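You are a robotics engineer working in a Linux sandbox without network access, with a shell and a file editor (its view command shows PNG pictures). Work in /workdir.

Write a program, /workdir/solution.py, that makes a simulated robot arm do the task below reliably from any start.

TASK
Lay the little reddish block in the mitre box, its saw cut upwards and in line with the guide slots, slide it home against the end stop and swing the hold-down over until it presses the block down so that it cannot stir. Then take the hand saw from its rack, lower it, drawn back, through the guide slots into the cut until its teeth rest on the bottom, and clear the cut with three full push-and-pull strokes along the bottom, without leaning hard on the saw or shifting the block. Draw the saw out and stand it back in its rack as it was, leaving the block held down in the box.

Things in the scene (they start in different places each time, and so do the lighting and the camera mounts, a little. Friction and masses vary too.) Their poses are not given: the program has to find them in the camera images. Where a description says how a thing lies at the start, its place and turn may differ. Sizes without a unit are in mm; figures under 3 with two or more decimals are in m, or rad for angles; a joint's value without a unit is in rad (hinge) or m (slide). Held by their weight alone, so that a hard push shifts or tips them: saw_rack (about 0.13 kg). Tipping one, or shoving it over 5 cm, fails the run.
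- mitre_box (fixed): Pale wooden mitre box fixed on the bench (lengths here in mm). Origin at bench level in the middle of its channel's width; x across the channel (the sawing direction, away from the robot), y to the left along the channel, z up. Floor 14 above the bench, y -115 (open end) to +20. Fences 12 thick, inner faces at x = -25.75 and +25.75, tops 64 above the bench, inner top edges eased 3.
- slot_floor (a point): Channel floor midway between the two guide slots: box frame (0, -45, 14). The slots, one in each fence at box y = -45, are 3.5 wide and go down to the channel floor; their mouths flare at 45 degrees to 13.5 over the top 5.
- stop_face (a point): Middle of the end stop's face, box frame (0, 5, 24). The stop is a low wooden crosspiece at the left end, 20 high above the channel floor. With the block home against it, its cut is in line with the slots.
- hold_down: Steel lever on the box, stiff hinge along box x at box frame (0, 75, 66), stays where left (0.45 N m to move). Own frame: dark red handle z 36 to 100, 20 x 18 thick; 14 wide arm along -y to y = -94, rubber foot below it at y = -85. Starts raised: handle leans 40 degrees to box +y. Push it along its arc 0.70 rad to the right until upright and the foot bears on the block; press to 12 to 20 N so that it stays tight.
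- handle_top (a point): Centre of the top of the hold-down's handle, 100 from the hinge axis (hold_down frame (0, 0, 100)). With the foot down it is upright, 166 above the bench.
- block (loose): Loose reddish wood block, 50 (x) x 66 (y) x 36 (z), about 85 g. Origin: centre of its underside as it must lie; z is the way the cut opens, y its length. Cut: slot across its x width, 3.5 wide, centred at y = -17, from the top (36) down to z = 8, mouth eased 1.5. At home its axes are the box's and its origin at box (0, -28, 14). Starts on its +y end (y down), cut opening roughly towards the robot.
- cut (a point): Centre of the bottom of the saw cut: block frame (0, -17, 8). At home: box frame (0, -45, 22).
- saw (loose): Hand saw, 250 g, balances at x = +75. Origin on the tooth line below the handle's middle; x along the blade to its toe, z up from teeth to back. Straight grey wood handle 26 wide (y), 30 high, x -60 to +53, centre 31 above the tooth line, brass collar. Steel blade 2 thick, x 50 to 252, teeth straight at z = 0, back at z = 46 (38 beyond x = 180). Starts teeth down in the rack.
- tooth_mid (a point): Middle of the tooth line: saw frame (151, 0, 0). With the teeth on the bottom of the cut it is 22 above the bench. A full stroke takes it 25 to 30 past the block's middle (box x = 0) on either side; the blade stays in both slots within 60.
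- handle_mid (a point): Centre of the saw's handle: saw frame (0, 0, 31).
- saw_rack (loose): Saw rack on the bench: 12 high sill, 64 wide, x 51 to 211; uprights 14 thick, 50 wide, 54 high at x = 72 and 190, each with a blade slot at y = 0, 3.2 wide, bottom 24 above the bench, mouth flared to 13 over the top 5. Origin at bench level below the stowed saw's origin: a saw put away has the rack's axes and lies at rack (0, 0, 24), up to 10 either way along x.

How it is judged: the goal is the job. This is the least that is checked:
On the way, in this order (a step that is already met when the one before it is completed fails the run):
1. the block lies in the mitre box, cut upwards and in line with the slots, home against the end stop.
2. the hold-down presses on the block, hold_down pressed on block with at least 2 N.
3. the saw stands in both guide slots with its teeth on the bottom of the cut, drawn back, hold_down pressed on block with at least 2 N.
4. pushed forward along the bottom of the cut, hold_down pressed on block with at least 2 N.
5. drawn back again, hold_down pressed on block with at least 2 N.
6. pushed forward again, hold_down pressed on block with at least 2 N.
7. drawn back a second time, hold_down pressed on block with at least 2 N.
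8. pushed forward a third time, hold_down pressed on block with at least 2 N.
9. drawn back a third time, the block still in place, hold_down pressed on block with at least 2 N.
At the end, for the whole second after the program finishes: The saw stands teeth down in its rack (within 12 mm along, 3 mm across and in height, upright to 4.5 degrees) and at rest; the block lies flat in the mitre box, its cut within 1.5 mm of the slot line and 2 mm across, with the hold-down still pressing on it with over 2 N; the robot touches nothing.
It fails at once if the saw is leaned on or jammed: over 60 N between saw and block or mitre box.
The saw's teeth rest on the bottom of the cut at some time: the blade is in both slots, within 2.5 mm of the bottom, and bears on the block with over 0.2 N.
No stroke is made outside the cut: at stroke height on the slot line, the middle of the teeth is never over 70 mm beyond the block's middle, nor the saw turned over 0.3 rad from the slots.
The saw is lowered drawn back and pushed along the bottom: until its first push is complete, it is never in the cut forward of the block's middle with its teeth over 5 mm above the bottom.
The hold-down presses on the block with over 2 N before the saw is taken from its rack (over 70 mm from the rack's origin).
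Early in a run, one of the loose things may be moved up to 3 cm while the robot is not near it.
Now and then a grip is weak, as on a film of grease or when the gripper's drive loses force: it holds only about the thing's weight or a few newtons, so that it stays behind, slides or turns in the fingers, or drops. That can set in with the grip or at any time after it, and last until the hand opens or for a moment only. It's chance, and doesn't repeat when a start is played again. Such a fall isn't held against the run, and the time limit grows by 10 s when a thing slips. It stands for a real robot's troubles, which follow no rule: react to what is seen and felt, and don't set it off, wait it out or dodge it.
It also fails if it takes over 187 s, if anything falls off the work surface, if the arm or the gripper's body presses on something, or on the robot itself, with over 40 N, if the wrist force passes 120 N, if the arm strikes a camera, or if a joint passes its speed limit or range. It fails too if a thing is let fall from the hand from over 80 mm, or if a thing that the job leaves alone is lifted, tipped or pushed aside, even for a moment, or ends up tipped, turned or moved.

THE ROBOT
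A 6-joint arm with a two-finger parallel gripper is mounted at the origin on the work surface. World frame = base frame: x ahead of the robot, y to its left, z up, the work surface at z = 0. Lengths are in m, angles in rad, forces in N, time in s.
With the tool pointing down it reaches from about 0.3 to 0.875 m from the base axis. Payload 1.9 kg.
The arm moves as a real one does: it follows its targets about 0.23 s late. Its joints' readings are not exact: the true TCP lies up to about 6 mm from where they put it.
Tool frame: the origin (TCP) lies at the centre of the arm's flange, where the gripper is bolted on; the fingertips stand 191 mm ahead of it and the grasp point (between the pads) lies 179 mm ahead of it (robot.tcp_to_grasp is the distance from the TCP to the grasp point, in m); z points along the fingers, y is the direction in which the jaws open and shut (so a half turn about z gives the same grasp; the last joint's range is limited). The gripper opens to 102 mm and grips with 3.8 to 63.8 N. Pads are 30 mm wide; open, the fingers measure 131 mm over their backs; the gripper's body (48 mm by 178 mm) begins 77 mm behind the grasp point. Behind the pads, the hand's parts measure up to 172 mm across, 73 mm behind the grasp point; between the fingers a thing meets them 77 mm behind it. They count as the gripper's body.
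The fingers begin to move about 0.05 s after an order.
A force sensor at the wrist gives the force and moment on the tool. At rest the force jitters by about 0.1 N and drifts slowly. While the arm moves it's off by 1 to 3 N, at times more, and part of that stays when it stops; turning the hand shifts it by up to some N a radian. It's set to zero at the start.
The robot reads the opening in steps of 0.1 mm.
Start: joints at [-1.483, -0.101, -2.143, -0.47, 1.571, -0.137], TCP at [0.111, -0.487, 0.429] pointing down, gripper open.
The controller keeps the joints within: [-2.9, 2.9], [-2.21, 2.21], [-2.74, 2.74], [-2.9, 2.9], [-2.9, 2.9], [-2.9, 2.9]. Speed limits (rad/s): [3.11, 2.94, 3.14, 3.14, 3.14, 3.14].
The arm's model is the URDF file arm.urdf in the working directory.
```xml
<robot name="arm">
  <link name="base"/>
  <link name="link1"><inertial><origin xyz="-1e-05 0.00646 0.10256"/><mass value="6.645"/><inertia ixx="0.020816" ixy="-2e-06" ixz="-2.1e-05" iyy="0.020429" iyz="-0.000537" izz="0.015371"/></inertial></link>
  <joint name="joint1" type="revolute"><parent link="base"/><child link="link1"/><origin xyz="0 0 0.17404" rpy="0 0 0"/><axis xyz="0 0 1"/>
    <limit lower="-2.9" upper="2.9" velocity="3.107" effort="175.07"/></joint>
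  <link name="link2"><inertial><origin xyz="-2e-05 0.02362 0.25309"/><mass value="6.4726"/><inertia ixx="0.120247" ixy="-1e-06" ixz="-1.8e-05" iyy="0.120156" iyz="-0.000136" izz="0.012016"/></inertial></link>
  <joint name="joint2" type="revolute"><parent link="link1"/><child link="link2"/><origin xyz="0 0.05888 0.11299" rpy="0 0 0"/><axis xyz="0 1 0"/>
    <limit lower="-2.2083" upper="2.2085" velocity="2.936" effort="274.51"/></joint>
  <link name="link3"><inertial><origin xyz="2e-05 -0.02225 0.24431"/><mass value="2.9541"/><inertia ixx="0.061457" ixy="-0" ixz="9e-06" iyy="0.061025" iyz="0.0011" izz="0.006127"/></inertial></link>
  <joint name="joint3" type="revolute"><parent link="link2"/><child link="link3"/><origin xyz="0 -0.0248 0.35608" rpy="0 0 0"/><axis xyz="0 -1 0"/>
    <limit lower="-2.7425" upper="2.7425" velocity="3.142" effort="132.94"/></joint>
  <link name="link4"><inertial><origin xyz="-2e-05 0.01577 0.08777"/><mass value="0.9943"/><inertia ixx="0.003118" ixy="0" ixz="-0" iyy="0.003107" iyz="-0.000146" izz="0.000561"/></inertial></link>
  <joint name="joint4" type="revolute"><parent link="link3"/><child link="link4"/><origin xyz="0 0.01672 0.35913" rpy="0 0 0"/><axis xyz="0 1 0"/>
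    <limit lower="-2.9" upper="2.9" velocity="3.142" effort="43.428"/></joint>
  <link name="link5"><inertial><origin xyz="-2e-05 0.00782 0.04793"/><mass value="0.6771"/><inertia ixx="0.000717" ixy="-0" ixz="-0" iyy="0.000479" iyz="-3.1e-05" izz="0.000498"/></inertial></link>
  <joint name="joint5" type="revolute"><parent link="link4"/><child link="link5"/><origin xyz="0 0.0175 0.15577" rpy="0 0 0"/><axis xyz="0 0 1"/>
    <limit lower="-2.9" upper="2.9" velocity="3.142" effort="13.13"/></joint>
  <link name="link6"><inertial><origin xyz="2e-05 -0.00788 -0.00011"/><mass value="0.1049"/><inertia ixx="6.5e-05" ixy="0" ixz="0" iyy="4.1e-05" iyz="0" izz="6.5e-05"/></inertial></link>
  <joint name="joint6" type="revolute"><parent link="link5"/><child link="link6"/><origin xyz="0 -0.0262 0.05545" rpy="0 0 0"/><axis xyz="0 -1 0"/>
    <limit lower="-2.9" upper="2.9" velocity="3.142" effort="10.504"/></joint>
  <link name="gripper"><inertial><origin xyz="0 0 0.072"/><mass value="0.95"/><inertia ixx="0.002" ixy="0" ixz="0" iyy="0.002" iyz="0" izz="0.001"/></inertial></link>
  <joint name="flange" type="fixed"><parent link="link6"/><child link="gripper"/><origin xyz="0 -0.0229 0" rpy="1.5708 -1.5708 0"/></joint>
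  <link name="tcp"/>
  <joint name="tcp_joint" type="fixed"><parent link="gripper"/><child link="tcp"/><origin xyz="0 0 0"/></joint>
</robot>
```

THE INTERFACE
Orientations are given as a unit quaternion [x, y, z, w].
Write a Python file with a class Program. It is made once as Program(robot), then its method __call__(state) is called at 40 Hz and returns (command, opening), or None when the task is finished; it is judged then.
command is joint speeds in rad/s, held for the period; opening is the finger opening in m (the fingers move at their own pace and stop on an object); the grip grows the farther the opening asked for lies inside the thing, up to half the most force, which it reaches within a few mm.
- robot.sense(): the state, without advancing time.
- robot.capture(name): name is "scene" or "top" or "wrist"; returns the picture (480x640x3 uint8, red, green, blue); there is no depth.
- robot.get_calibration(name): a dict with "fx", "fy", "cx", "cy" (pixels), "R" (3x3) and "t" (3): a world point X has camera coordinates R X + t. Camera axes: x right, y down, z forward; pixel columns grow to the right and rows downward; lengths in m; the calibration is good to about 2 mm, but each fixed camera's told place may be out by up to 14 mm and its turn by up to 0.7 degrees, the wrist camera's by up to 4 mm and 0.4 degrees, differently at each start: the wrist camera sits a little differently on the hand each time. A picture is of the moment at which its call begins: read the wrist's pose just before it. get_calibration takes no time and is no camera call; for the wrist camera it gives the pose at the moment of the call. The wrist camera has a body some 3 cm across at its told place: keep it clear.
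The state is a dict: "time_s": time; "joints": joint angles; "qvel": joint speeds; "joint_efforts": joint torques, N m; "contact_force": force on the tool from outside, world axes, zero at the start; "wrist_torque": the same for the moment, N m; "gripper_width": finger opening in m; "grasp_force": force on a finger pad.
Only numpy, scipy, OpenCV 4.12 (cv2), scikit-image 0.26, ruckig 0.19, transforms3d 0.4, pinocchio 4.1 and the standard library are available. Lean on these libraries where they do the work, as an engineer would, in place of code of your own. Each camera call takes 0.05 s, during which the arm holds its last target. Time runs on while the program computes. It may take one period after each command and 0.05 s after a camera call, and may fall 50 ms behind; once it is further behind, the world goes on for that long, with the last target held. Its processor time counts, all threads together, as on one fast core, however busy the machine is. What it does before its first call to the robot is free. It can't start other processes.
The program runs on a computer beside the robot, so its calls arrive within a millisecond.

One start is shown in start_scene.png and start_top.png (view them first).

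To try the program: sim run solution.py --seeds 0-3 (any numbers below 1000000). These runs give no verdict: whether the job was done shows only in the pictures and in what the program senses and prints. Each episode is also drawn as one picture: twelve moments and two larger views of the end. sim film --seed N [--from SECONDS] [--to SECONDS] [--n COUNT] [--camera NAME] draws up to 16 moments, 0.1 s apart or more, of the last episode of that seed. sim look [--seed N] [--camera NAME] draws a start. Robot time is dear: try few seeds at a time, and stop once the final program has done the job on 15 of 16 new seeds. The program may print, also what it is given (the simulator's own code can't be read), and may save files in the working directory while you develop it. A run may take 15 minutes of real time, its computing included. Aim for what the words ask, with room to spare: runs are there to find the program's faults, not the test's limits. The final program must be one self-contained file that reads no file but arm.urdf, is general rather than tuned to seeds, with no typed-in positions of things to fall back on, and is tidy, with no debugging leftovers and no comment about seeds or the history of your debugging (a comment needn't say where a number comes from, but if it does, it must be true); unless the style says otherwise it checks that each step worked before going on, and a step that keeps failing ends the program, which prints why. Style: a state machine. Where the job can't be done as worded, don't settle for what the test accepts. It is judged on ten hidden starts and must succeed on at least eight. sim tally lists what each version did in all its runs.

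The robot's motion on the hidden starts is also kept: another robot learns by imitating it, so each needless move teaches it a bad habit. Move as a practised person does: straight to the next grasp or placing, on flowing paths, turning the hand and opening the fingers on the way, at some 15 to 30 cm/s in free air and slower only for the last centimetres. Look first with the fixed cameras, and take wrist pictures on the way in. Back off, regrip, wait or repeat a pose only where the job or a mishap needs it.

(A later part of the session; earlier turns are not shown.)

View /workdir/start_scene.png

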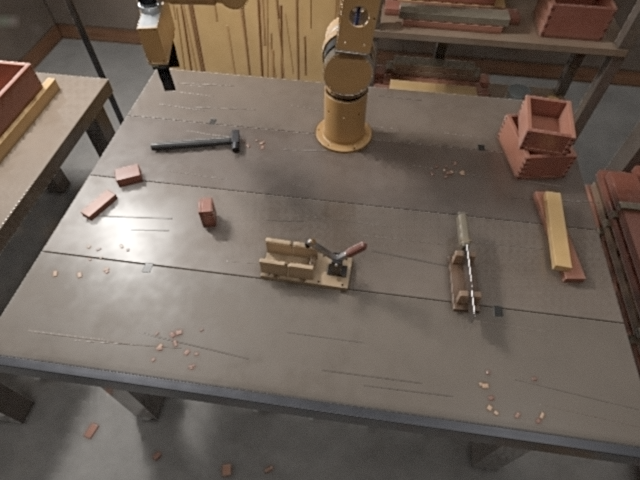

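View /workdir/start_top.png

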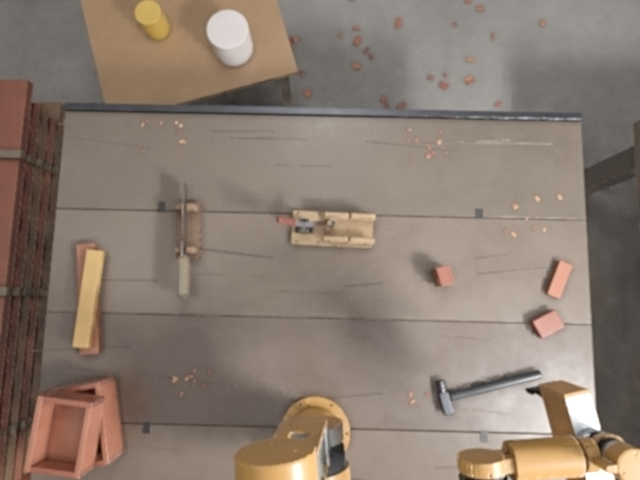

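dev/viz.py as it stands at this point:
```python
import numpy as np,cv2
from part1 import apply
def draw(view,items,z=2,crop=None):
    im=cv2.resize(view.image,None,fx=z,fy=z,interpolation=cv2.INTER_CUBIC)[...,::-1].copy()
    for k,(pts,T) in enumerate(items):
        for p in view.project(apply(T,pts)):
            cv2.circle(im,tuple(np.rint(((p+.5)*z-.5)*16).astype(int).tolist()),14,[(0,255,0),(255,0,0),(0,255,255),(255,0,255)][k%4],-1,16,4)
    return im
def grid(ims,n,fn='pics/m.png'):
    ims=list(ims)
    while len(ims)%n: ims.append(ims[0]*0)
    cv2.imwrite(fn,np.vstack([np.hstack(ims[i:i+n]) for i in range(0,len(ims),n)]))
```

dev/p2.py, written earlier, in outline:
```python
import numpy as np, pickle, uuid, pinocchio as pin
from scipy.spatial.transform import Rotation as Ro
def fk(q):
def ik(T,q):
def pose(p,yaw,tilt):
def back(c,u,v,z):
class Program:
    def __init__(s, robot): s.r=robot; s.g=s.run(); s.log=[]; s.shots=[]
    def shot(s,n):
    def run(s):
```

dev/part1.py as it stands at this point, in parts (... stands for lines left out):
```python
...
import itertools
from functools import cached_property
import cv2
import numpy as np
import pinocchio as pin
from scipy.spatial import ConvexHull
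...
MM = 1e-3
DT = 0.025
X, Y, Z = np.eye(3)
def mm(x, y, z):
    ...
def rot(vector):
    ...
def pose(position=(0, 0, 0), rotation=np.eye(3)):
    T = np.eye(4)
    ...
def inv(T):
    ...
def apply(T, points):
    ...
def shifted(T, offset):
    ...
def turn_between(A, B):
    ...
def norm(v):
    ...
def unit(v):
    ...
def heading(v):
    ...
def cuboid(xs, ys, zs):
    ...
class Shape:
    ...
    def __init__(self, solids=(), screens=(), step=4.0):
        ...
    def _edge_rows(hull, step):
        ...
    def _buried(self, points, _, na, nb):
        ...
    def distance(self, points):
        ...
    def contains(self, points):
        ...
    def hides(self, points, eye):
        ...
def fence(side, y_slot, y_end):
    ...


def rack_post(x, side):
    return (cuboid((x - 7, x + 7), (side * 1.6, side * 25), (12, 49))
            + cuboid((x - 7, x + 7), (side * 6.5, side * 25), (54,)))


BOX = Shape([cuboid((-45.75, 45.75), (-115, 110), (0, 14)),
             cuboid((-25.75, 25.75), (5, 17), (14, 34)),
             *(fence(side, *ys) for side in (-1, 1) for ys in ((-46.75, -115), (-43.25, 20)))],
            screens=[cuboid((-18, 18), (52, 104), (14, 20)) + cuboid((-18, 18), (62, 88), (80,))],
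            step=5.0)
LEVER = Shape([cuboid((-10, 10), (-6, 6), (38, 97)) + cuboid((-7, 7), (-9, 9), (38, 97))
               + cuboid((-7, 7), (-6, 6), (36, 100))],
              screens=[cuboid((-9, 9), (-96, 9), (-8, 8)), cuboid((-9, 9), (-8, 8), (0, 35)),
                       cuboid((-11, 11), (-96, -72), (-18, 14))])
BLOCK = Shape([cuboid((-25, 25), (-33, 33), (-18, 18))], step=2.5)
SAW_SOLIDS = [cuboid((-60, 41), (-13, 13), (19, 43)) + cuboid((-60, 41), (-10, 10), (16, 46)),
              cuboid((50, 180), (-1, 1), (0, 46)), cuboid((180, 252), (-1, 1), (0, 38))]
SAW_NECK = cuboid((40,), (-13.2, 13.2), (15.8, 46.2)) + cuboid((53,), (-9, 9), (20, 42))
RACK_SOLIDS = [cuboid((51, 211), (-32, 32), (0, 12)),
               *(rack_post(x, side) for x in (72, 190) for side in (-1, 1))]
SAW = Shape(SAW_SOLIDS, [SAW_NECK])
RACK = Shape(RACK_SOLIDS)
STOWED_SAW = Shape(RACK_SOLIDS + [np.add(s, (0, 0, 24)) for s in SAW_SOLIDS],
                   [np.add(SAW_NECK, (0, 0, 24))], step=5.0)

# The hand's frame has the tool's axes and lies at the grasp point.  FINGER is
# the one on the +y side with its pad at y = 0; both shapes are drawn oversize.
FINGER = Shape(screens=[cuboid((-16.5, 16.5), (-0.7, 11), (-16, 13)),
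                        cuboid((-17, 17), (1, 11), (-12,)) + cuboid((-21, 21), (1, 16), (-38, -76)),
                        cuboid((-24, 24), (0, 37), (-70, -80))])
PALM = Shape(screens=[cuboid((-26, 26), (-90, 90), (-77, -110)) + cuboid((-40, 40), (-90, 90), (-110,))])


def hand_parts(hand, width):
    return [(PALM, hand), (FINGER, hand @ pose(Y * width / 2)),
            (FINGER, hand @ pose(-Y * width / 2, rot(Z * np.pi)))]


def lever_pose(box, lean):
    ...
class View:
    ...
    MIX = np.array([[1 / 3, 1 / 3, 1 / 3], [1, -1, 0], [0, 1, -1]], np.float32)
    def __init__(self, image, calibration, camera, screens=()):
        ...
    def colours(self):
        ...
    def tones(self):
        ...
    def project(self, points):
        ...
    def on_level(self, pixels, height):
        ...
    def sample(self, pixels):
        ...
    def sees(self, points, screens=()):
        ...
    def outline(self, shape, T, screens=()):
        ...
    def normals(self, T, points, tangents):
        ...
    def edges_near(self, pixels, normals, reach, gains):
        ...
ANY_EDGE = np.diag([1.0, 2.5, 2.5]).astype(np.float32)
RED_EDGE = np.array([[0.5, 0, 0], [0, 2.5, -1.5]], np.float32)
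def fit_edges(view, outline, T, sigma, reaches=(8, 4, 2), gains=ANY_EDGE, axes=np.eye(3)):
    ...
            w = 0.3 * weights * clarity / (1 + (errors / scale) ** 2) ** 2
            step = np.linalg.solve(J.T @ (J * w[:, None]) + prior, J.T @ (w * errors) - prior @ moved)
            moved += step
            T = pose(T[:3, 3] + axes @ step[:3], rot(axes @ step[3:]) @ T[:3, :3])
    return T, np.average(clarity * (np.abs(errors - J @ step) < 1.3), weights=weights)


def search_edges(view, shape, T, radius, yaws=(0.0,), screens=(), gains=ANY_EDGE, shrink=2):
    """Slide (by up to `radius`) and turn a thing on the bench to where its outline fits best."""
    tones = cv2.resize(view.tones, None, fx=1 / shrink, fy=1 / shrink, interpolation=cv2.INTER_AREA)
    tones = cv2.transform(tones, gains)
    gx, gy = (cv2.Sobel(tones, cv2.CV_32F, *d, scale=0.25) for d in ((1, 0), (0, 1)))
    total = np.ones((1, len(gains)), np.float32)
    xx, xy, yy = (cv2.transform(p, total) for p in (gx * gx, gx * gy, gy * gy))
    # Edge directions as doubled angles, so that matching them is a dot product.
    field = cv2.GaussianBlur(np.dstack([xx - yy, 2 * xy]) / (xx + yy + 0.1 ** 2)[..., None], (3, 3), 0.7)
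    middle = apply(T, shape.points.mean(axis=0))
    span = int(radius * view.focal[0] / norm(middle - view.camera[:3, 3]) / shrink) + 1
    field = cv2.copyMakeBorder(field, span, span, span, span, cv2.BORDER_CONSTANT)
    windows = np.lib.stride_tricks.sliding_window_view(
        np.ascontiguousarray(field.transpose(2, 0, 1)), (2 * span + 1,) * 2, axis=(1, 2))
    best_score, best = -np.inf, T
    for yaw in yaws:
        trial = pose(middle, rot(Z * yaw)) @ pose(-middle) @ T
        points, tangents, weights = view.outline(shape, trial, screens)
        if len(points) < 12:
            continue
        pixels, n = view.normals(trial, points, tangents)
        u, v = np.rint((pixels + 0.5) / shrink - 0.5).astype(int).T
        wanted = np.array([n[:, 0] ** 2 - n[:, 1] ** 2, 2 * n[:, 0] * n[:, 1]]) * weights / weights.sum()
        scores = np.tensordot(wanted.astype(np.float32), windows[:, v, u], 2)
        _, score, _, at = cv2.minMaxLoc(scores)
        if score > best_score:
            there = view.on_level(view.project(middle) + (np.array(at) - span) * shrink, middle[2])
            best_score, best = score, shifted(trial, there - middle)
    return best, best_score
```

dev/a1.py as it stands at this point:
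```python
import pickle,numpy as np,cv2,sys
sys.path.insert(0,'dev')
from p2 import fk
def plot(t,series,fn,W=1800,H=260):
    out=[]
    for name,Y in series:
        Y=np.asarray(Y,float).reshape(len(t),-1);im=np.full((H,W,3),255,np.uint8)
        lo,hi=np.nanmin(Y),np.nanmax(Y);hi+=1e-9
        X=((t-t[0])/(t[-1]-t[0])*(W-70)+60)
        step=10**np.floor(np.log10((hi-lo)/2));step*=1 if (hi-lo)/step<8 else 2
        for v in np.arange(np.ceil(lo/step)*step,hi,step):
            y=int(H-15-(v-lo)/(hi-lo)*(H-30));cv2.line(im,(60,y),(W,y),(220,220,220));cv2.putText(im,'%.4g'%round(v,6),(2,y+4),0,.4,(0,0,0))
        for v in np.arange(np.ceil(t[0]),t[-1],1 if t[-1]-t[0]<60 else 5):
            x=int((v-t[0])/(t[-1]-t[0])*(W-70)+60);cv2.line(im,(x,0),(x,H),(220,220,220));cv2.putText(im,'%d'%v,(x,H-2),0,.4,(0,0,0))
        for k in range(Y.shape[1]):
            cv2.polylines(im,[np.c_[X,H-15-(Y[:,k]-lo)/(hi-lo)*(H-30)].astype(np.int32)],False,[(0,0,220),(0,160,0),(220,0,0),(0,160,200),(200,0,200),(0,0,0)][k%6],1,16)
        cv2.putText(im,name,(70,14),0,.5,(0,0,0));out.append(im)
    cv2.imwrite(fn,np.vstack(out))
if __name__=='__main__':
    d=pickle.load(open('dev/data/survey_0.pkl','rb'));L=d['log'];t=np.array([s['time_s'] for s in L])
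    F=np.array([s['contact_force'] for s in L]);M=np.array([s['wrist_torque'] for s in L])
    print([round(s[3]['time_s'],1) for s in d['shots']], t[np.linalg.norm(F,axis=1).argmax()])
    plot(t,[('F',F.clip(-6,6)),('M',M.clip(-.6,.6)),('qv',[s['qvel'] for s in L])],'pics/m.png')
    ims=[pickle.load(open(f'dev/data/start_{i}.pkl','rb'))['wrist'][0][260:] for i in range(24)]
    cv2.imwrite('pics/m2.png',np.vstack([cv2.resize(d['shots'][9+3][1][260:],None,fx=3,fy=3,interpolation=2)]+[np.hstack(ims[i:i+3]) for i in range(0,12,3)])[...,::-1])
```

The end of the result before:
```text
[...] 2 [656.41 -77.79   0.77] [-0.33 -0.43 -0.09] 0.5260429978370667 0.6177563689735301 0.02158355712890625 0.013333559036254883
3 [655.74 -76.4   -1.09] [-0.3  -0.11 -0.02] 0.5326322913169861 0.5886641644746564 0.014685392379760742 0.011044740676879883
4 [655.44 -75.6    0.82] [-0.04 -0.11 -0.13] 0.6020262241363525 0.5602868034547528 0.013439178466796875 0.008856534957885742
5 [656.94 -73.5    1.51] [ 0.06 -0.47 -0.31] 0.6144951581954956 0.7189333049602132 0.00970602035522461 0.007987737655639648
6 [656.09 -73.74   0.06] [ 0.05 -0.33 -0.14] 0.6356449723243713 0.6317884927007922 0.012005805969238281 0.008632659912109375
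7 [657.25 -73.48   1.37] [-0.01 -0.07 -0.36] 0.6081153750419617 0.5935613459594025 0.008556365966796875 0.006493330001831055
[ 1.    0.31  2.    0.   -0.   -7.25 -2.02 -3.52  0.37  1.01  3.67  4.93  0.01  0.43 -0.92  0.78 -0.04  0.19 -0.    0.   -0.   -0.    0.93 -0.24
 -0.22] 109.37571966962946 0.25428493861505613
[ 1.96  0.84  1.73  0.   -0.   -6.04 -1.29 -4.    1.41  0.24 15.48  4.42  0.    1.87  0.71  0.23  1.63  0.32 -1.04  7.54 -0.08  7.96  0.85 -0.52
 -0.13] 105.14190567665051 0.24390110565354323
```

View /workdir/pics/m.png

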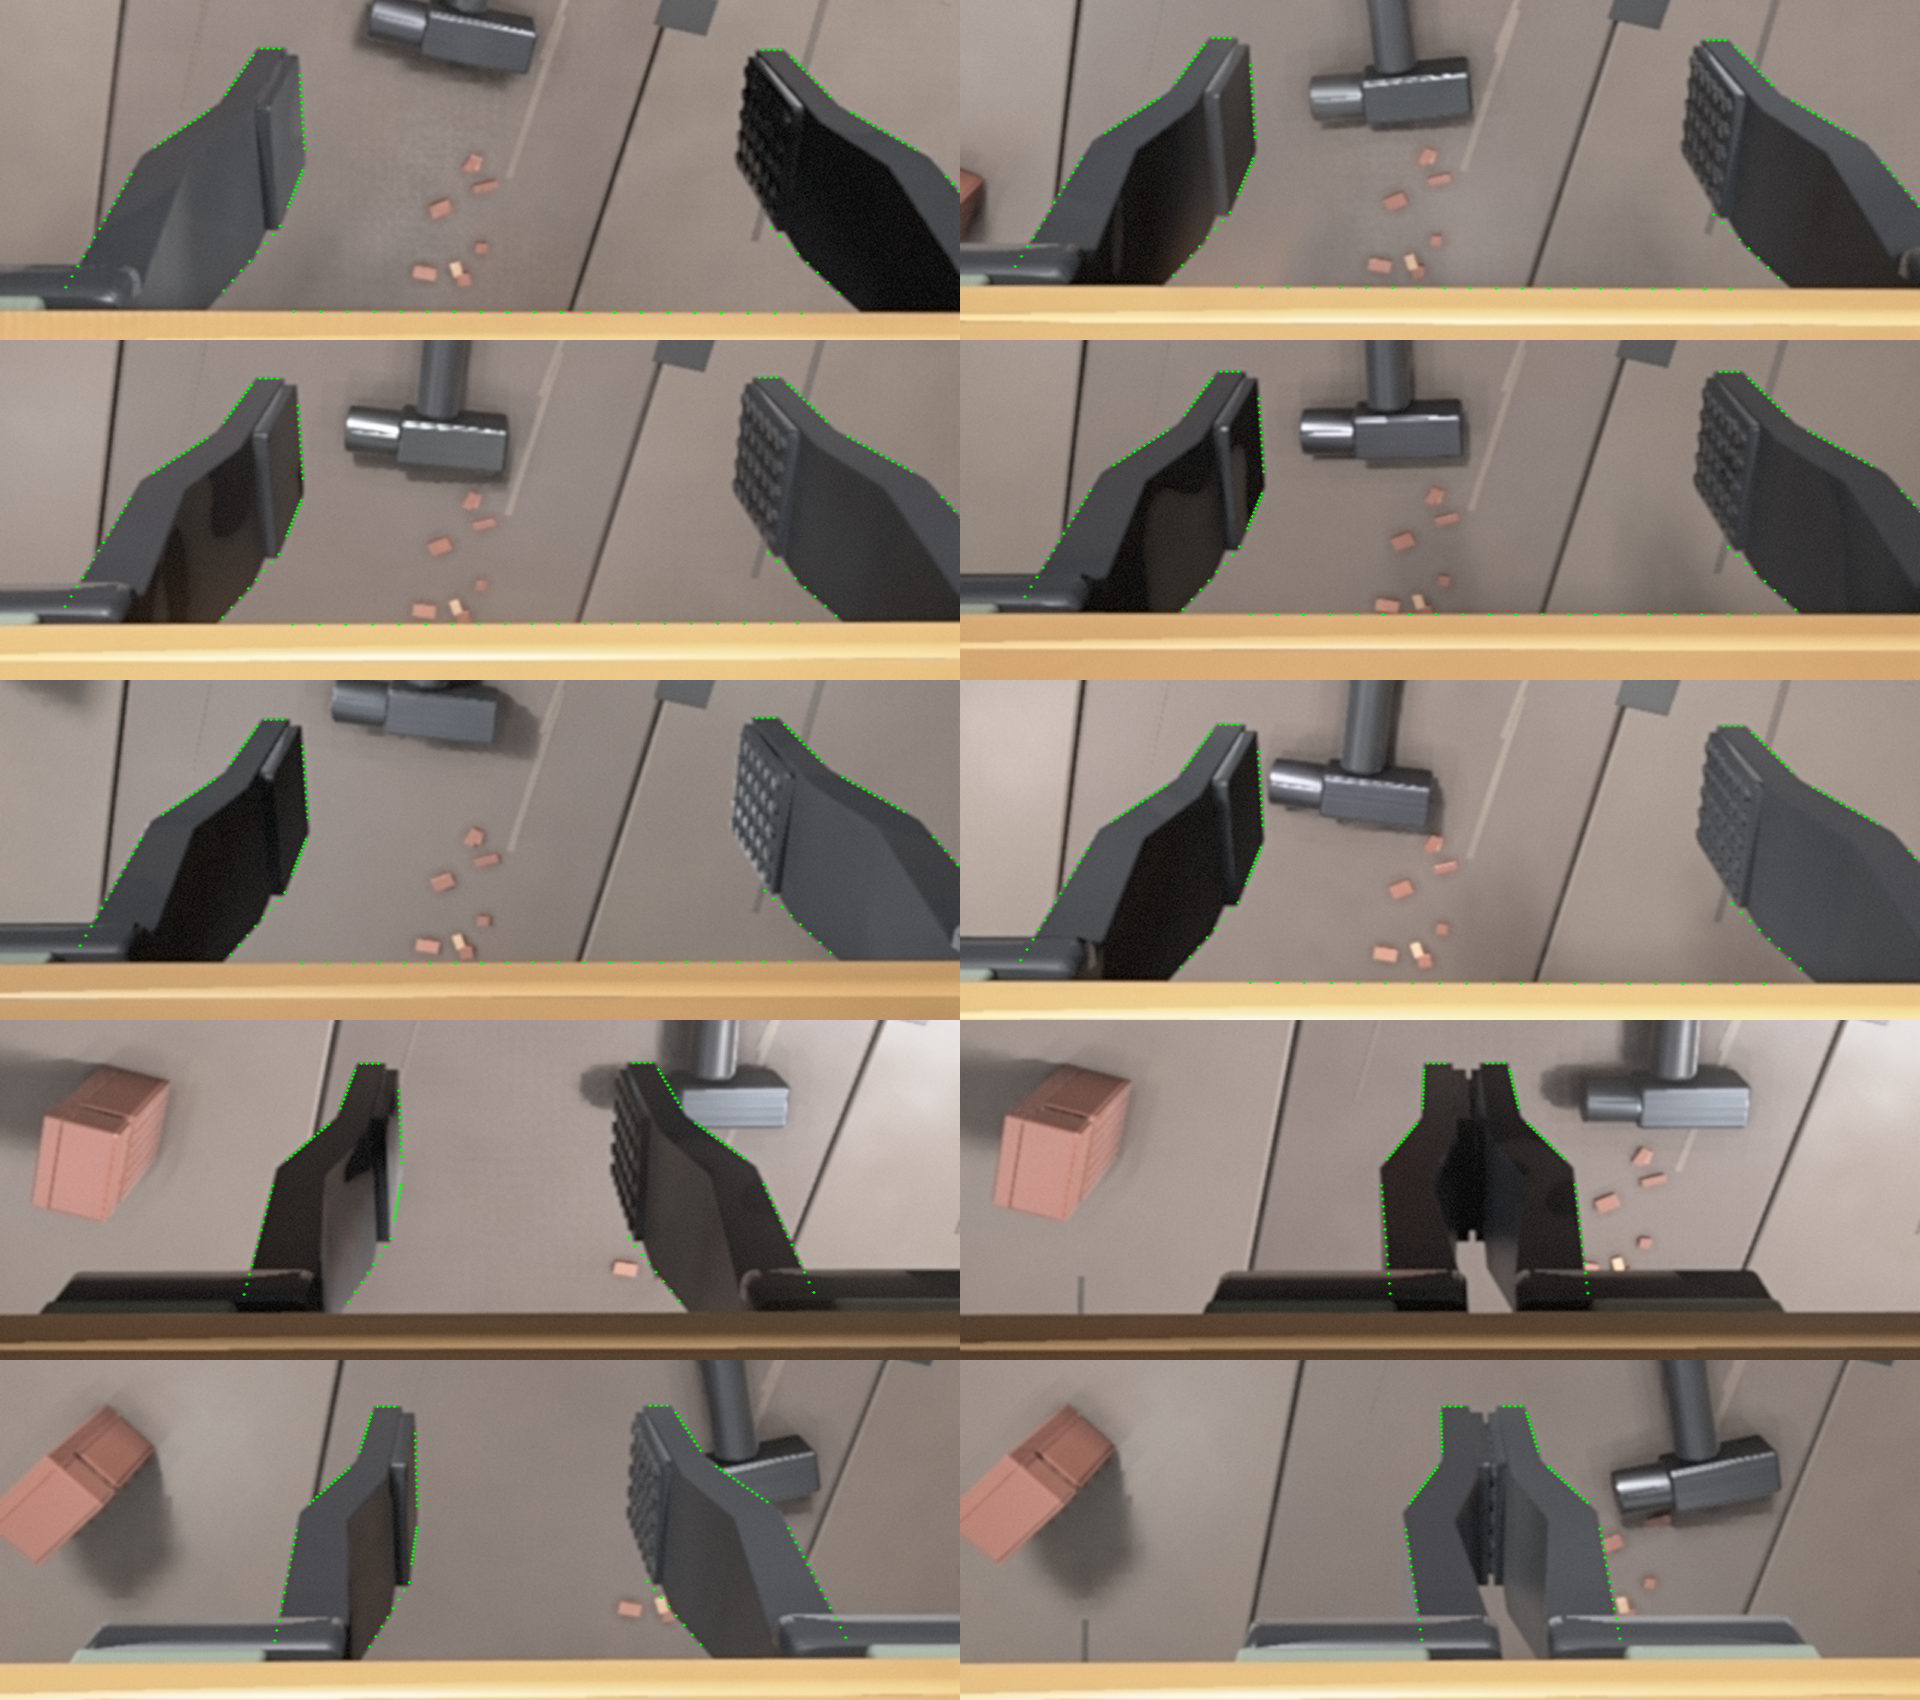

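```bash
cd /workdir; python3 - <<'E'
s=open('dev/part1.py').read()
s=s.replace("(-45.75, 45.75)","(-46.7, 46.7)")
s=s.replace('''LEVER = Shape([cuboid((-10, 10), (-6, 6), (38, 97)) + cuboid((-7, 7), (-9, 9), (38, 97))
               + cuboid((-7, 7), (-6, 6), (36, 100))],''','''LEVER = Shape([cuboid((-9.3, 9.3), (-4, 4), (39, 96)) + cuboid((-5, 5), (-8.3, 8.3), (39, 96))
               + cuboid((-5, 5), (-4, 4), (36, 100))],''')
s=s.replace('''FINGER = Shape(screens=[cuboid((-16.5, 16.5), (-0.7, 11), (-16, 13)),
                        cuboid((-17, 17), (1, 11), (-12,)) + cuboid((-21, 21), (1, 16), (-38, -76)),
                        cuboid((-24, 24), (0, 37), (-70, -80))])
PALM = Shape(screens=[cuboid((-26, 26), (-90, 90), (-77, -110)) + cuboid((-40, 40), (-90, 90), (-110,))])
''','''FINGER = Shape(screens=[cuboid((-16, 16), (-0.7, 11), (-18, 13)),
                        cuboid((-16, 16), (2, 11), (-17,)) + cuboid((-16, 16), (4, 17.5), (-37, -77)),
                        cuboid((-23, 23), (0, 37), (-72, -80))])
PALM = Shape(screens=[cuboid((-19, 19), (-89, 89), (-77,)) + cuboid((-26, 26), (-89, 89), (-86, -130))])

# Edges of the hand that the wrist camera sees, as measured in its pictures.
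FINGER_PROFILE = [(14.5, 3.9, 11.5), (14.7, 9.5, 11.1), (14.8, 9.5, -17.7), (14.7, 16.5, -37.2),
                  (14.6, 13.2, -68.0)]
PAD_PROFILE = [(12.4, 0.0, 9.8), (-13.8, -0.2, 8.9), (-14.5, 0.1, -11.1)]
PALM_EDGE = [(24.0, -35, -86.1), (24.0, 32, -86.1)]
''')
i=s.index("def search_edges")
s=s[:i]+'''def search_edges(view, shape, T, radius, yaws=(0.0,), screens=(), gains=ANY_EDGE):
    """Slide (by up to `radius`) and turn a thing on the bench to where its outline fits best."""
    middle = apply(T, shape.points.mean(axis=0))
    scale = view.focal[0] / norm(middle - view.camera[:3, 3])
    shrink = 2 if scale > 800 else 1
    span = int(radius * scale / shrink) + 1
    points, tangents, weights = view.outline(shape, T, screens)
    if len(points) < 12:
        return T, 0.0
    points, tangents, weights = (a[::1 + len(points) // 200] for a in (points, tangents, weights))
    trials = [pose(middle, rot(Z * yaw)) @ pose(-middle) @ T for yaw in yaws]
    pixels, normals = map(np.array, zip(*(view.normals(t, points, tangents) for t in trials)))
    corner = pixels.min(axis=(0, 1)) - span * shrink
    cells = np.rint((pixels - corner) / shrink).astype(int) - span
    columns, rows = cells.max(axis=(0, 1)) + 2 * span + 1
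    patch = view.sample(corner + shrink * np.dstack(np.meshgrid(np.arange(columns), np.arange(rows))))

    gx, gy = (cv2.Sobel(cv2.transform(patch, gains), cv2.CV_32F, *d, scale=0.25) for d in ((1, 0), (0, 1)))
    xx, xy, yy = (cv2.transform(p, np.ones((1, len(gains)), np.float32)) for p in (gx * gx, gx * gy, gy * gy))
    power = xx + yy + (0.1 * (patch[..., 0] + 10)) ** 2
    # Edge directions as doubled angles, so that matching them is a dot product.
    field = np.array([cv2.GaussianBlur(f / power, (3, 3), 0.7) for f in (xx - yy, 2 * xy)])
    windows = np.lib.stride_tricks.sliding_window_view(field, (2 * span + 1,) * 2, axis=(1, 2))
    results = []
    for trial, (u, v), (nu, nv) in zip(trials, cells.transpose(0, 2, 1), normals.transpose(0, 2, 1)):
        wanted = np.array([nu ** 2 - nv ** 2, 2 * nu * nv]) * weights / weights.sum()
        _, score, _, at = cv2.minMaxLoc(np.tensordot(wanted.astype(np.float32), windows[:, v, u], 2))
        there = view.on_level(view.project(middle) + (np.array(at) - span) * shrink, middle[2])
        results.append((shifted(trial, there - middle), score))
    return max(results, key=lambda result: result[1])


def calibrate_mount(view, width):
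    """The wrist camera's true pose on the hand, from a view made with its told pose on the hand."""
    def on_finger(profile, side):
        return (np.array(profile) * MM + Y * width / 2) * (1, side, 1)

    lines = [on_finger(FINGER_PROFILE, 1), on_finger(FINGER_PROFILE, -1), on_finger(PAD_PROFILE, -1),
             np.array(PALM_EDGE) * MM]
    rows = np.array([(a + s * (b - a), unit(b - a)) for line in lines for a, b in zip(line, line[1:])
                     for s in np.linspace(0.15, 0.85, 4 + int(norm(b - a) / (2 * MM)))])
    told = view.camera
    outline = apply(inv(told), rows[:, 0]), rows[:, 1] @ told[:3, :3], np.full(len(rows), 10.0)
    fits = [fit_edges(view, outline, told @ pose(mm(x, y, 0)), [4 * MM] * 3 + [0.003] * 3, (14, 7, 3, 2))
            for x in (-1.5, 1.5) for y in (0.5, 3.5)]
    seen, support = max(fits, key=lambda fit: fit[1])
    return told @ inv(seen) @ told, support


def blobs(mask, least):
    """The pixels (column, row) of each patch of the mask that has at least so many."""
    count, labels, stats, _ = cv2.connectedComponentsWithStats(mask.astype(np.uint8))
    return [np.argwhere(labels[y:y + h, x:x + w] == k)[:, ::-1] + (x, y)
            for k, (x, y, w, h, area) in enumerate(stats) if k and area >= least]


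def within_reach(point):
    return point[0] > 0 and 0.25 < norm(point[:2]) < 0.9


def pale_bars(view, height, length, width):
    """Poses (x lengthwise) of patches of pale wood of about this size on the bench."""
    pale = cv2.GaussianBlur(view.tones[..., 2] - view.tones[..., 1], (5, 5), 1.0)
    bench = cv2.medianBlur(np.clip(pale[::4, ::4] * 500 + 128, 0, 255).astype(np.uint8), 31)
    pale -= cv2.resize((bench.astype(np.float32) - 128) / 500, pale.shape[::-1])
    for pixels in blobs(cv2.morphologyEx(np.uint8(pale > 0.028), cv2.MORPH_CLOSE, np.ones((3, 3))), 80):
        flat = view.on_level(pixels, height)[:, :2].astype(np.float32)
        centre, (a, b), angle = cv2.minAreaRect(flat)
        if (within_reach(np.array(centre)) and abs(max(a, b) / length - 1) < 0.35
                and abs(min(a, b) - width) < 0.03):
            yield pose((*centre, 0), rot(Z * np.radians(angle if a > b else angle + 90)))


def facing_away(T):
    """T, given a half turn if its x axis points back at the robot."""
    return T if T[:3, 0] @ T[:3, 3] > 0 else T @ pose(rotation=rot(Z * np.pi))


ON_BENCH = [0.01, 0.01, 1e-5, 1e-5, 1e-5, 0.05]
NEAR_BENCH = [0.01, 0.01, 0.003, 0.003, 0.003, 0.05]


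def best_on_bench(view, shape, guesses):
    results = [search_edges(view, shape, T, 0.025, np.linspace(-0.12, 0.12, 7)) for T in guesses]
    T, score = max(results, key=lambda result: result[1], default=(None, 0))
    return fit_edges(view, view.outline(shape, T), T, ON_BENCH, (2, 2))[0] if score > 0.2 else None


def find_box(view):
    quarter = pose(rotation=rot(Z * np.pi / 2))
    return best_on_bench(view, BOX, [facing_away(T @ quarter) for T in pale_bars(view, 0.03, 0.23, 0.105)])


def find_stowed_saw(view):
    return best_on_bench(view, STOWED_SAW, map(facing_away, pale_bars(view, 0.06, 0.11, 0.03)))


# The block's frame lies at its centre.  Its ways of resting, with the height of the centre:
ON_END = rot(-X * np.pi / 2), 33 * MM
ON_SIDE = rot(Y * np.pi / 2), 25 * MM
FLAT = np.eye(3), 18 * MM


def red_patches(view, least):
    redness = view.tones[..., 1] - view.tones[..., 2]
    patches = []
    for pixels in blobs(redness > 0.07, least):
        values = redness[pixels[:, 1], pixels[:, 0]]
        patches.append(pixels[values > 0.5 * np.median(values)])
    return patches


def match_block(view, pixels, rest, floor=0.0):
    """The pose, resting so, whose silhouette is most like the patch, and their overlap (0 to 1)."""
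    def hull_of(points):
        hull = cv2.convexHull(points.astype(np.float32))
        m = cv2.moments(hull)
        return hull, m["m00"], np.array([m["m10"], m["m01"]]) / max(m["m00"], 1e-6)

    patch, patch_area, patch_centre = hull_of(pixels)
    centre = view.on_level(patch_centre, floor + rest[1])
    results = []
    for yaw in np.arange(0, np.pi, np.pi / 24):
        T = pose(centre, rot(Z * yaw) @ rest[0])
        hull, area, middle = hull_of(view.project(apply(T, BLOCK.corners[0])))
        shared, _ = cv2.intersectConvexConvex(np.float32(hull + (patch_centre - middle)), patch)
        T[:3, 3] = view.on_level(2 * patch_centre - middle, centre[2])
        results.append((T, shared / (area + patch_area - shared)))
    return max(results, key=lambda result: result[1])


def find_standing_block(top, scene):
    """The red thing that looks most like the block on end in both fixed cameras."""
    others = [match_block(scene, p, ON_END) for p in red_patches(scene, 100) if len(p) < 1500]
    results = []
    for T, overlap in (match_block(top, p, ON_END) for p in red_patches(top, 100) if len(p) < 1000):
        agreement = max((o - norm(S[:3, 3] - T[:3, 3]) / 0.2 for S, o in others), default=0)
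        if within_reach(T[:3, 3]) and overlap > 0.5:
            results.append((T, 2 * overlap + max(agreement, 0)))
    if not results:
        return None
    T = max(results, key=lambda result: result[1])[0]
    return T if T[:3, 2] @ T[:3, 3] < 0 else T @ pose(rotation=rot(Y * np.pi))
'''
open('dev/part1.py','w').write(s)
E
cat > dev/a5.py <<'E'
import pickle,sys,time,glob
sys.path.insert(0,'dev')
from part1 import *
from viz import *
from p2 import fk
np.set_printoptions(precision=2,suppress=True,linewidth=190)
ims=[];out=[]
for i in range(24):
    d=pickle.load(open(f'dev/data/start_{i}.pkl','rb'))
    t=time.time()
    top,scene=[View(d[n][0],d[n][1],inv(pose(d[n][1]['t'],d[n][1]['R']))) for n in('top','scene')]
    im,c,st=d['wrist'];mount=inv(fk(st['joints'])@pose(Z*.1794))@inv(pose(c['t'],c['R']))
    m,q=calibrate_mount(View(im,c,mount),.102);E=inv(mount)@m
    B,S,K=find_box(top),find_stowed_saw(top),find_standing_block(top,scene);t=time.time()-t
    B2,S2=find_box(scene),find_stowed_saw(scene)
    f=lambda T,a=0:np.r_[T[:2,3],heading(T[:3,a]*(-1 if a else 1))] if T is not None else None
    g=lambda A,B:None if A is None or B is None else ((A-B)[:2,3]*1e3).round()
    print(i,f(B),f(S),f(K,2),'r %.2f rel %.2f'%(norm(K[:2,3]),f(K,2)[2]-heading(K[:3,3])),g(B,B2),g(S,S2),E[:3,3]*1e3,'%.2f %.2f'%(q,t),np.sort([match_block(top,p,ON_END)[1] for p in red_patches(top,100) if len(p)<1000])[-2:])
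    ims.append(draw(top,[(top.outline(s,T)[0][::2],T) for s,T in((BOX,B),(STOWED_SAW,S),(BLOCK,K)) if T is not None],1.3)[180:460,180:660]);out.append((B,S,K))
grid(ims,4);pickle.dump(out,open('dev/data/poses.pkl','wb'))
E
python3 dev/a5.py
```

View /workdir/pics/m.png

```text
0 [ 0.67 -0.07 -0.16] [0.47 0.33 0.07] [ 0.43 -0.29 -0.52] r 0.51 rel 0.06 [23. -1.] [26. -3.] [-2.47 -3.34  0.03] 0.88 0.14 [0.81 0.9 ]
1 [ 0.62 -0.03  0.13] [ 0.4   0.22 -0.03] [ 0.4  -0.27 -0.  ] r 0.48 rel 0.60 [-22.  17.] [-18.  21.] [ 2.01 -2.62 -0.26] 0.93 0.13 [0.79 0.89]
2 [ 0.68 -0.12 -0.13] [ 0.45  0.39 -0.12] [ 0.48 -0.2   0.13] r 0.52 rel 0.53 [ 15. -14.] [ 17. -13.] [-1.16 -3.69 -1.8 ] 0.89 0.12 [0.78 0.9 ]
3 [ 0.71 -0.02  0.02] [ 0.43  0.17 -0.09] [ 0.58 -0.37  0.13] r 0.69 rel 0.70 [ -2. -11.] [-3. -6.] [-1.31 -1.07  1.18] 0.87 0.12 [0.81 0.87]
4 [ 0.64 -0.01 -0.14] [ 0.48  0.31 -0.1 ] [ 0.56 -0.24 -0.52] r 0.61 rel -0.12 [1. 2.] [13. -0.] [ 0.06 -2.93 -0.23] 0.62 0.13 [0.82 0.9 ]
5 [ 0.67 -0.07 -0.08] [ 0.5   0.15 -0.15] [ 0.41 -0.19 -0.26] r 0.45 rel 0.17 [-4.  6.] [-2.  9.] [-1.76 -1.13  2.89] 0.53 0.13 [0.82 0.9 ]
6 [ 0.6  -0.07 -0.03] [ 0.52  0.24 -0.03] [ 0.33 -0.37 -0.26] r 0.49 rel 0.57 [-9. -5.] [-10.  -3.] [-2.33 -1.62  2.28] 0.88 0.12 [0.77 0.86]
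7 [ 0.52  0.04 -0.08] [0.46 0.24 0.11] [ 0.37 -0.28 -0.65] r 0.47 rel 0.00 None [  7. -11.] [ 0.86 -0.93  0.32] 0.89 0.11 [0.79 0.9 ]
8 [ 0.51 -0.04  0.08] [ 0.47  0.3  -0.03] [ 0.36 -0.36 -0.65] r 0.51 rel 0.14 None [-16.   2.] [ 0.86 -2.05  0.08] 0.90 0.13 [0.81 0.88]
9 [0.57 0.09 0.07] [0.47 0.34 0.12] [ 0.51 -0.17  0.52] r 0.53 rel 0.84 None [22. -0.] [-2.01 -2.01  0.65] 0.83 0.12 [0.78 0.86]
10 [ 0.65 -0.08 -0.12] [0.5  0.22 0.08] [ 0.56 -0.34  0.39] r 0.66 rel 0.94 [ -6. -10.] [ -6. -10.] [ 1.5  -2.73 -2.99] 0.93 0.12 [0.8  0.87]
11 [ 0.56  0.02 -0.14] [ 0.44  0.25 -0.1 ] [ 0.4  -0.31 -0.  ] r 0.51 rel 0.66 [-9. 11.] [-2. 12.] [-1.08 -3.76 -2.7 ] 0.87 0.12 [0.86 0.91]
12 [ 0.52  0.16 -0.11] [ 0.36  0.38 -0.12] [ 0.54 -0.21  0.13] r 0.58 rel 0.50 None [-10.  14.] [-0.63 -0.52  2.37] 0.87 0.14 [0.8  0.91]
13 [ 0.59  0.06 -0.08] [ 0.48  0.33 -0.15] [ 0.51 -0.18 -0.13] r 0.55 rel 0.21 None [16. 12.] [-2.53 -2.12  1.51] 0.82 0.12 [0.82 0.94]
14 [ 0.68 -0.12  0.11] [0.4  0.37 0.07] [ 0.58 -0.27 -0.26] r 0.64 rel 0.17 [618. 678.] [1. 4.] [-1.88 -3.12 -0.15] 0.85 0.12 [0.77 0.93]
15 [ 0.58  0.   -0.14] [ 0.5   0.21 -0.03] [ 0.3  -0.61 -2.49] r 0.68 rel -1.38 None [-2.  3.] [ 2.72 -0.6   1.96] 0.87 0.13 [0.81 0.87]
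16 [ 0.6   0.02 -0.05] [0.39 0.21 0.11] [ 0.38 -0.3  -0.  ] r 0.48 rel 0.67 None None [ 0.36 -3.55  1.09] 0.86 0.11 [0.78 0.89]
17 [ 0.56 -0.06 -0.04] [0.41 0.41 0.03] [ 0.41 -0.24 -0.92] r 0.48 rel -0.39 None [-18.  16.] [-0.09  0.46  2.75] 0.89 0.13 [0.8  0.93]
18 [ 0.68 -0.04 -0.14] [0.43 0.27 0.01] [ 0.55 -0.2  -1.18] r 0.59 rel -0.84 [-9. -3.] [-9. -1.] [-1.19 -4.03  1.55] 0.86 0.12 [0.82 0.92]
19 [ 0.62 -0.03 -0.13] [0.48 0.21 0.03] [ 0.38 -0.22 -0.26] r 0.44 rel 0.27 None [19. 10.] [ 1.03 -2.63 -0.55] 0.91 0.13 [0.84 0.88]
20 [ 0.54 -0.05  0.01] [0.42 0.35 0.16] [ 0.48 -0.34 -0.26] r 0.59 rel 0.36 [-3. -7.] [-7. -5.] [-0.99 -0.76  0.99] 0.88 0.13 [0.77 0.92]
21 [ 0.6   0.01 -0.13] [ 0.52  0.31 -0.12] [ 0.57 -0.33 -0.52] r 0.66 rel 0.00 [17. 12.] [19. 17.] [-0.55 -0.19  1.06] 0.90 0.13 [0.8  0.91]
22 [ 0.66 -0.07  0.03] [0.49 0.29 0.1 ] [ 0.39 -0.43 -0.26] r 0.58 rel 0.58 [  9. -14.] [10. -7.] [-1.25 -2.51 -1.87] 0.91 0.12 [0.73 0.9 ]
23 [ 0.58  0.03 -0.13] [ 0.41  0.3  -0.08] [ 0.46 -0.3  -0.  ] r 0.55 rel 0.58 [  5. -18.] [  8. -13.] [-1.07 -2.25  2.42] 0.89 0.12 [0.79 0.91]
```

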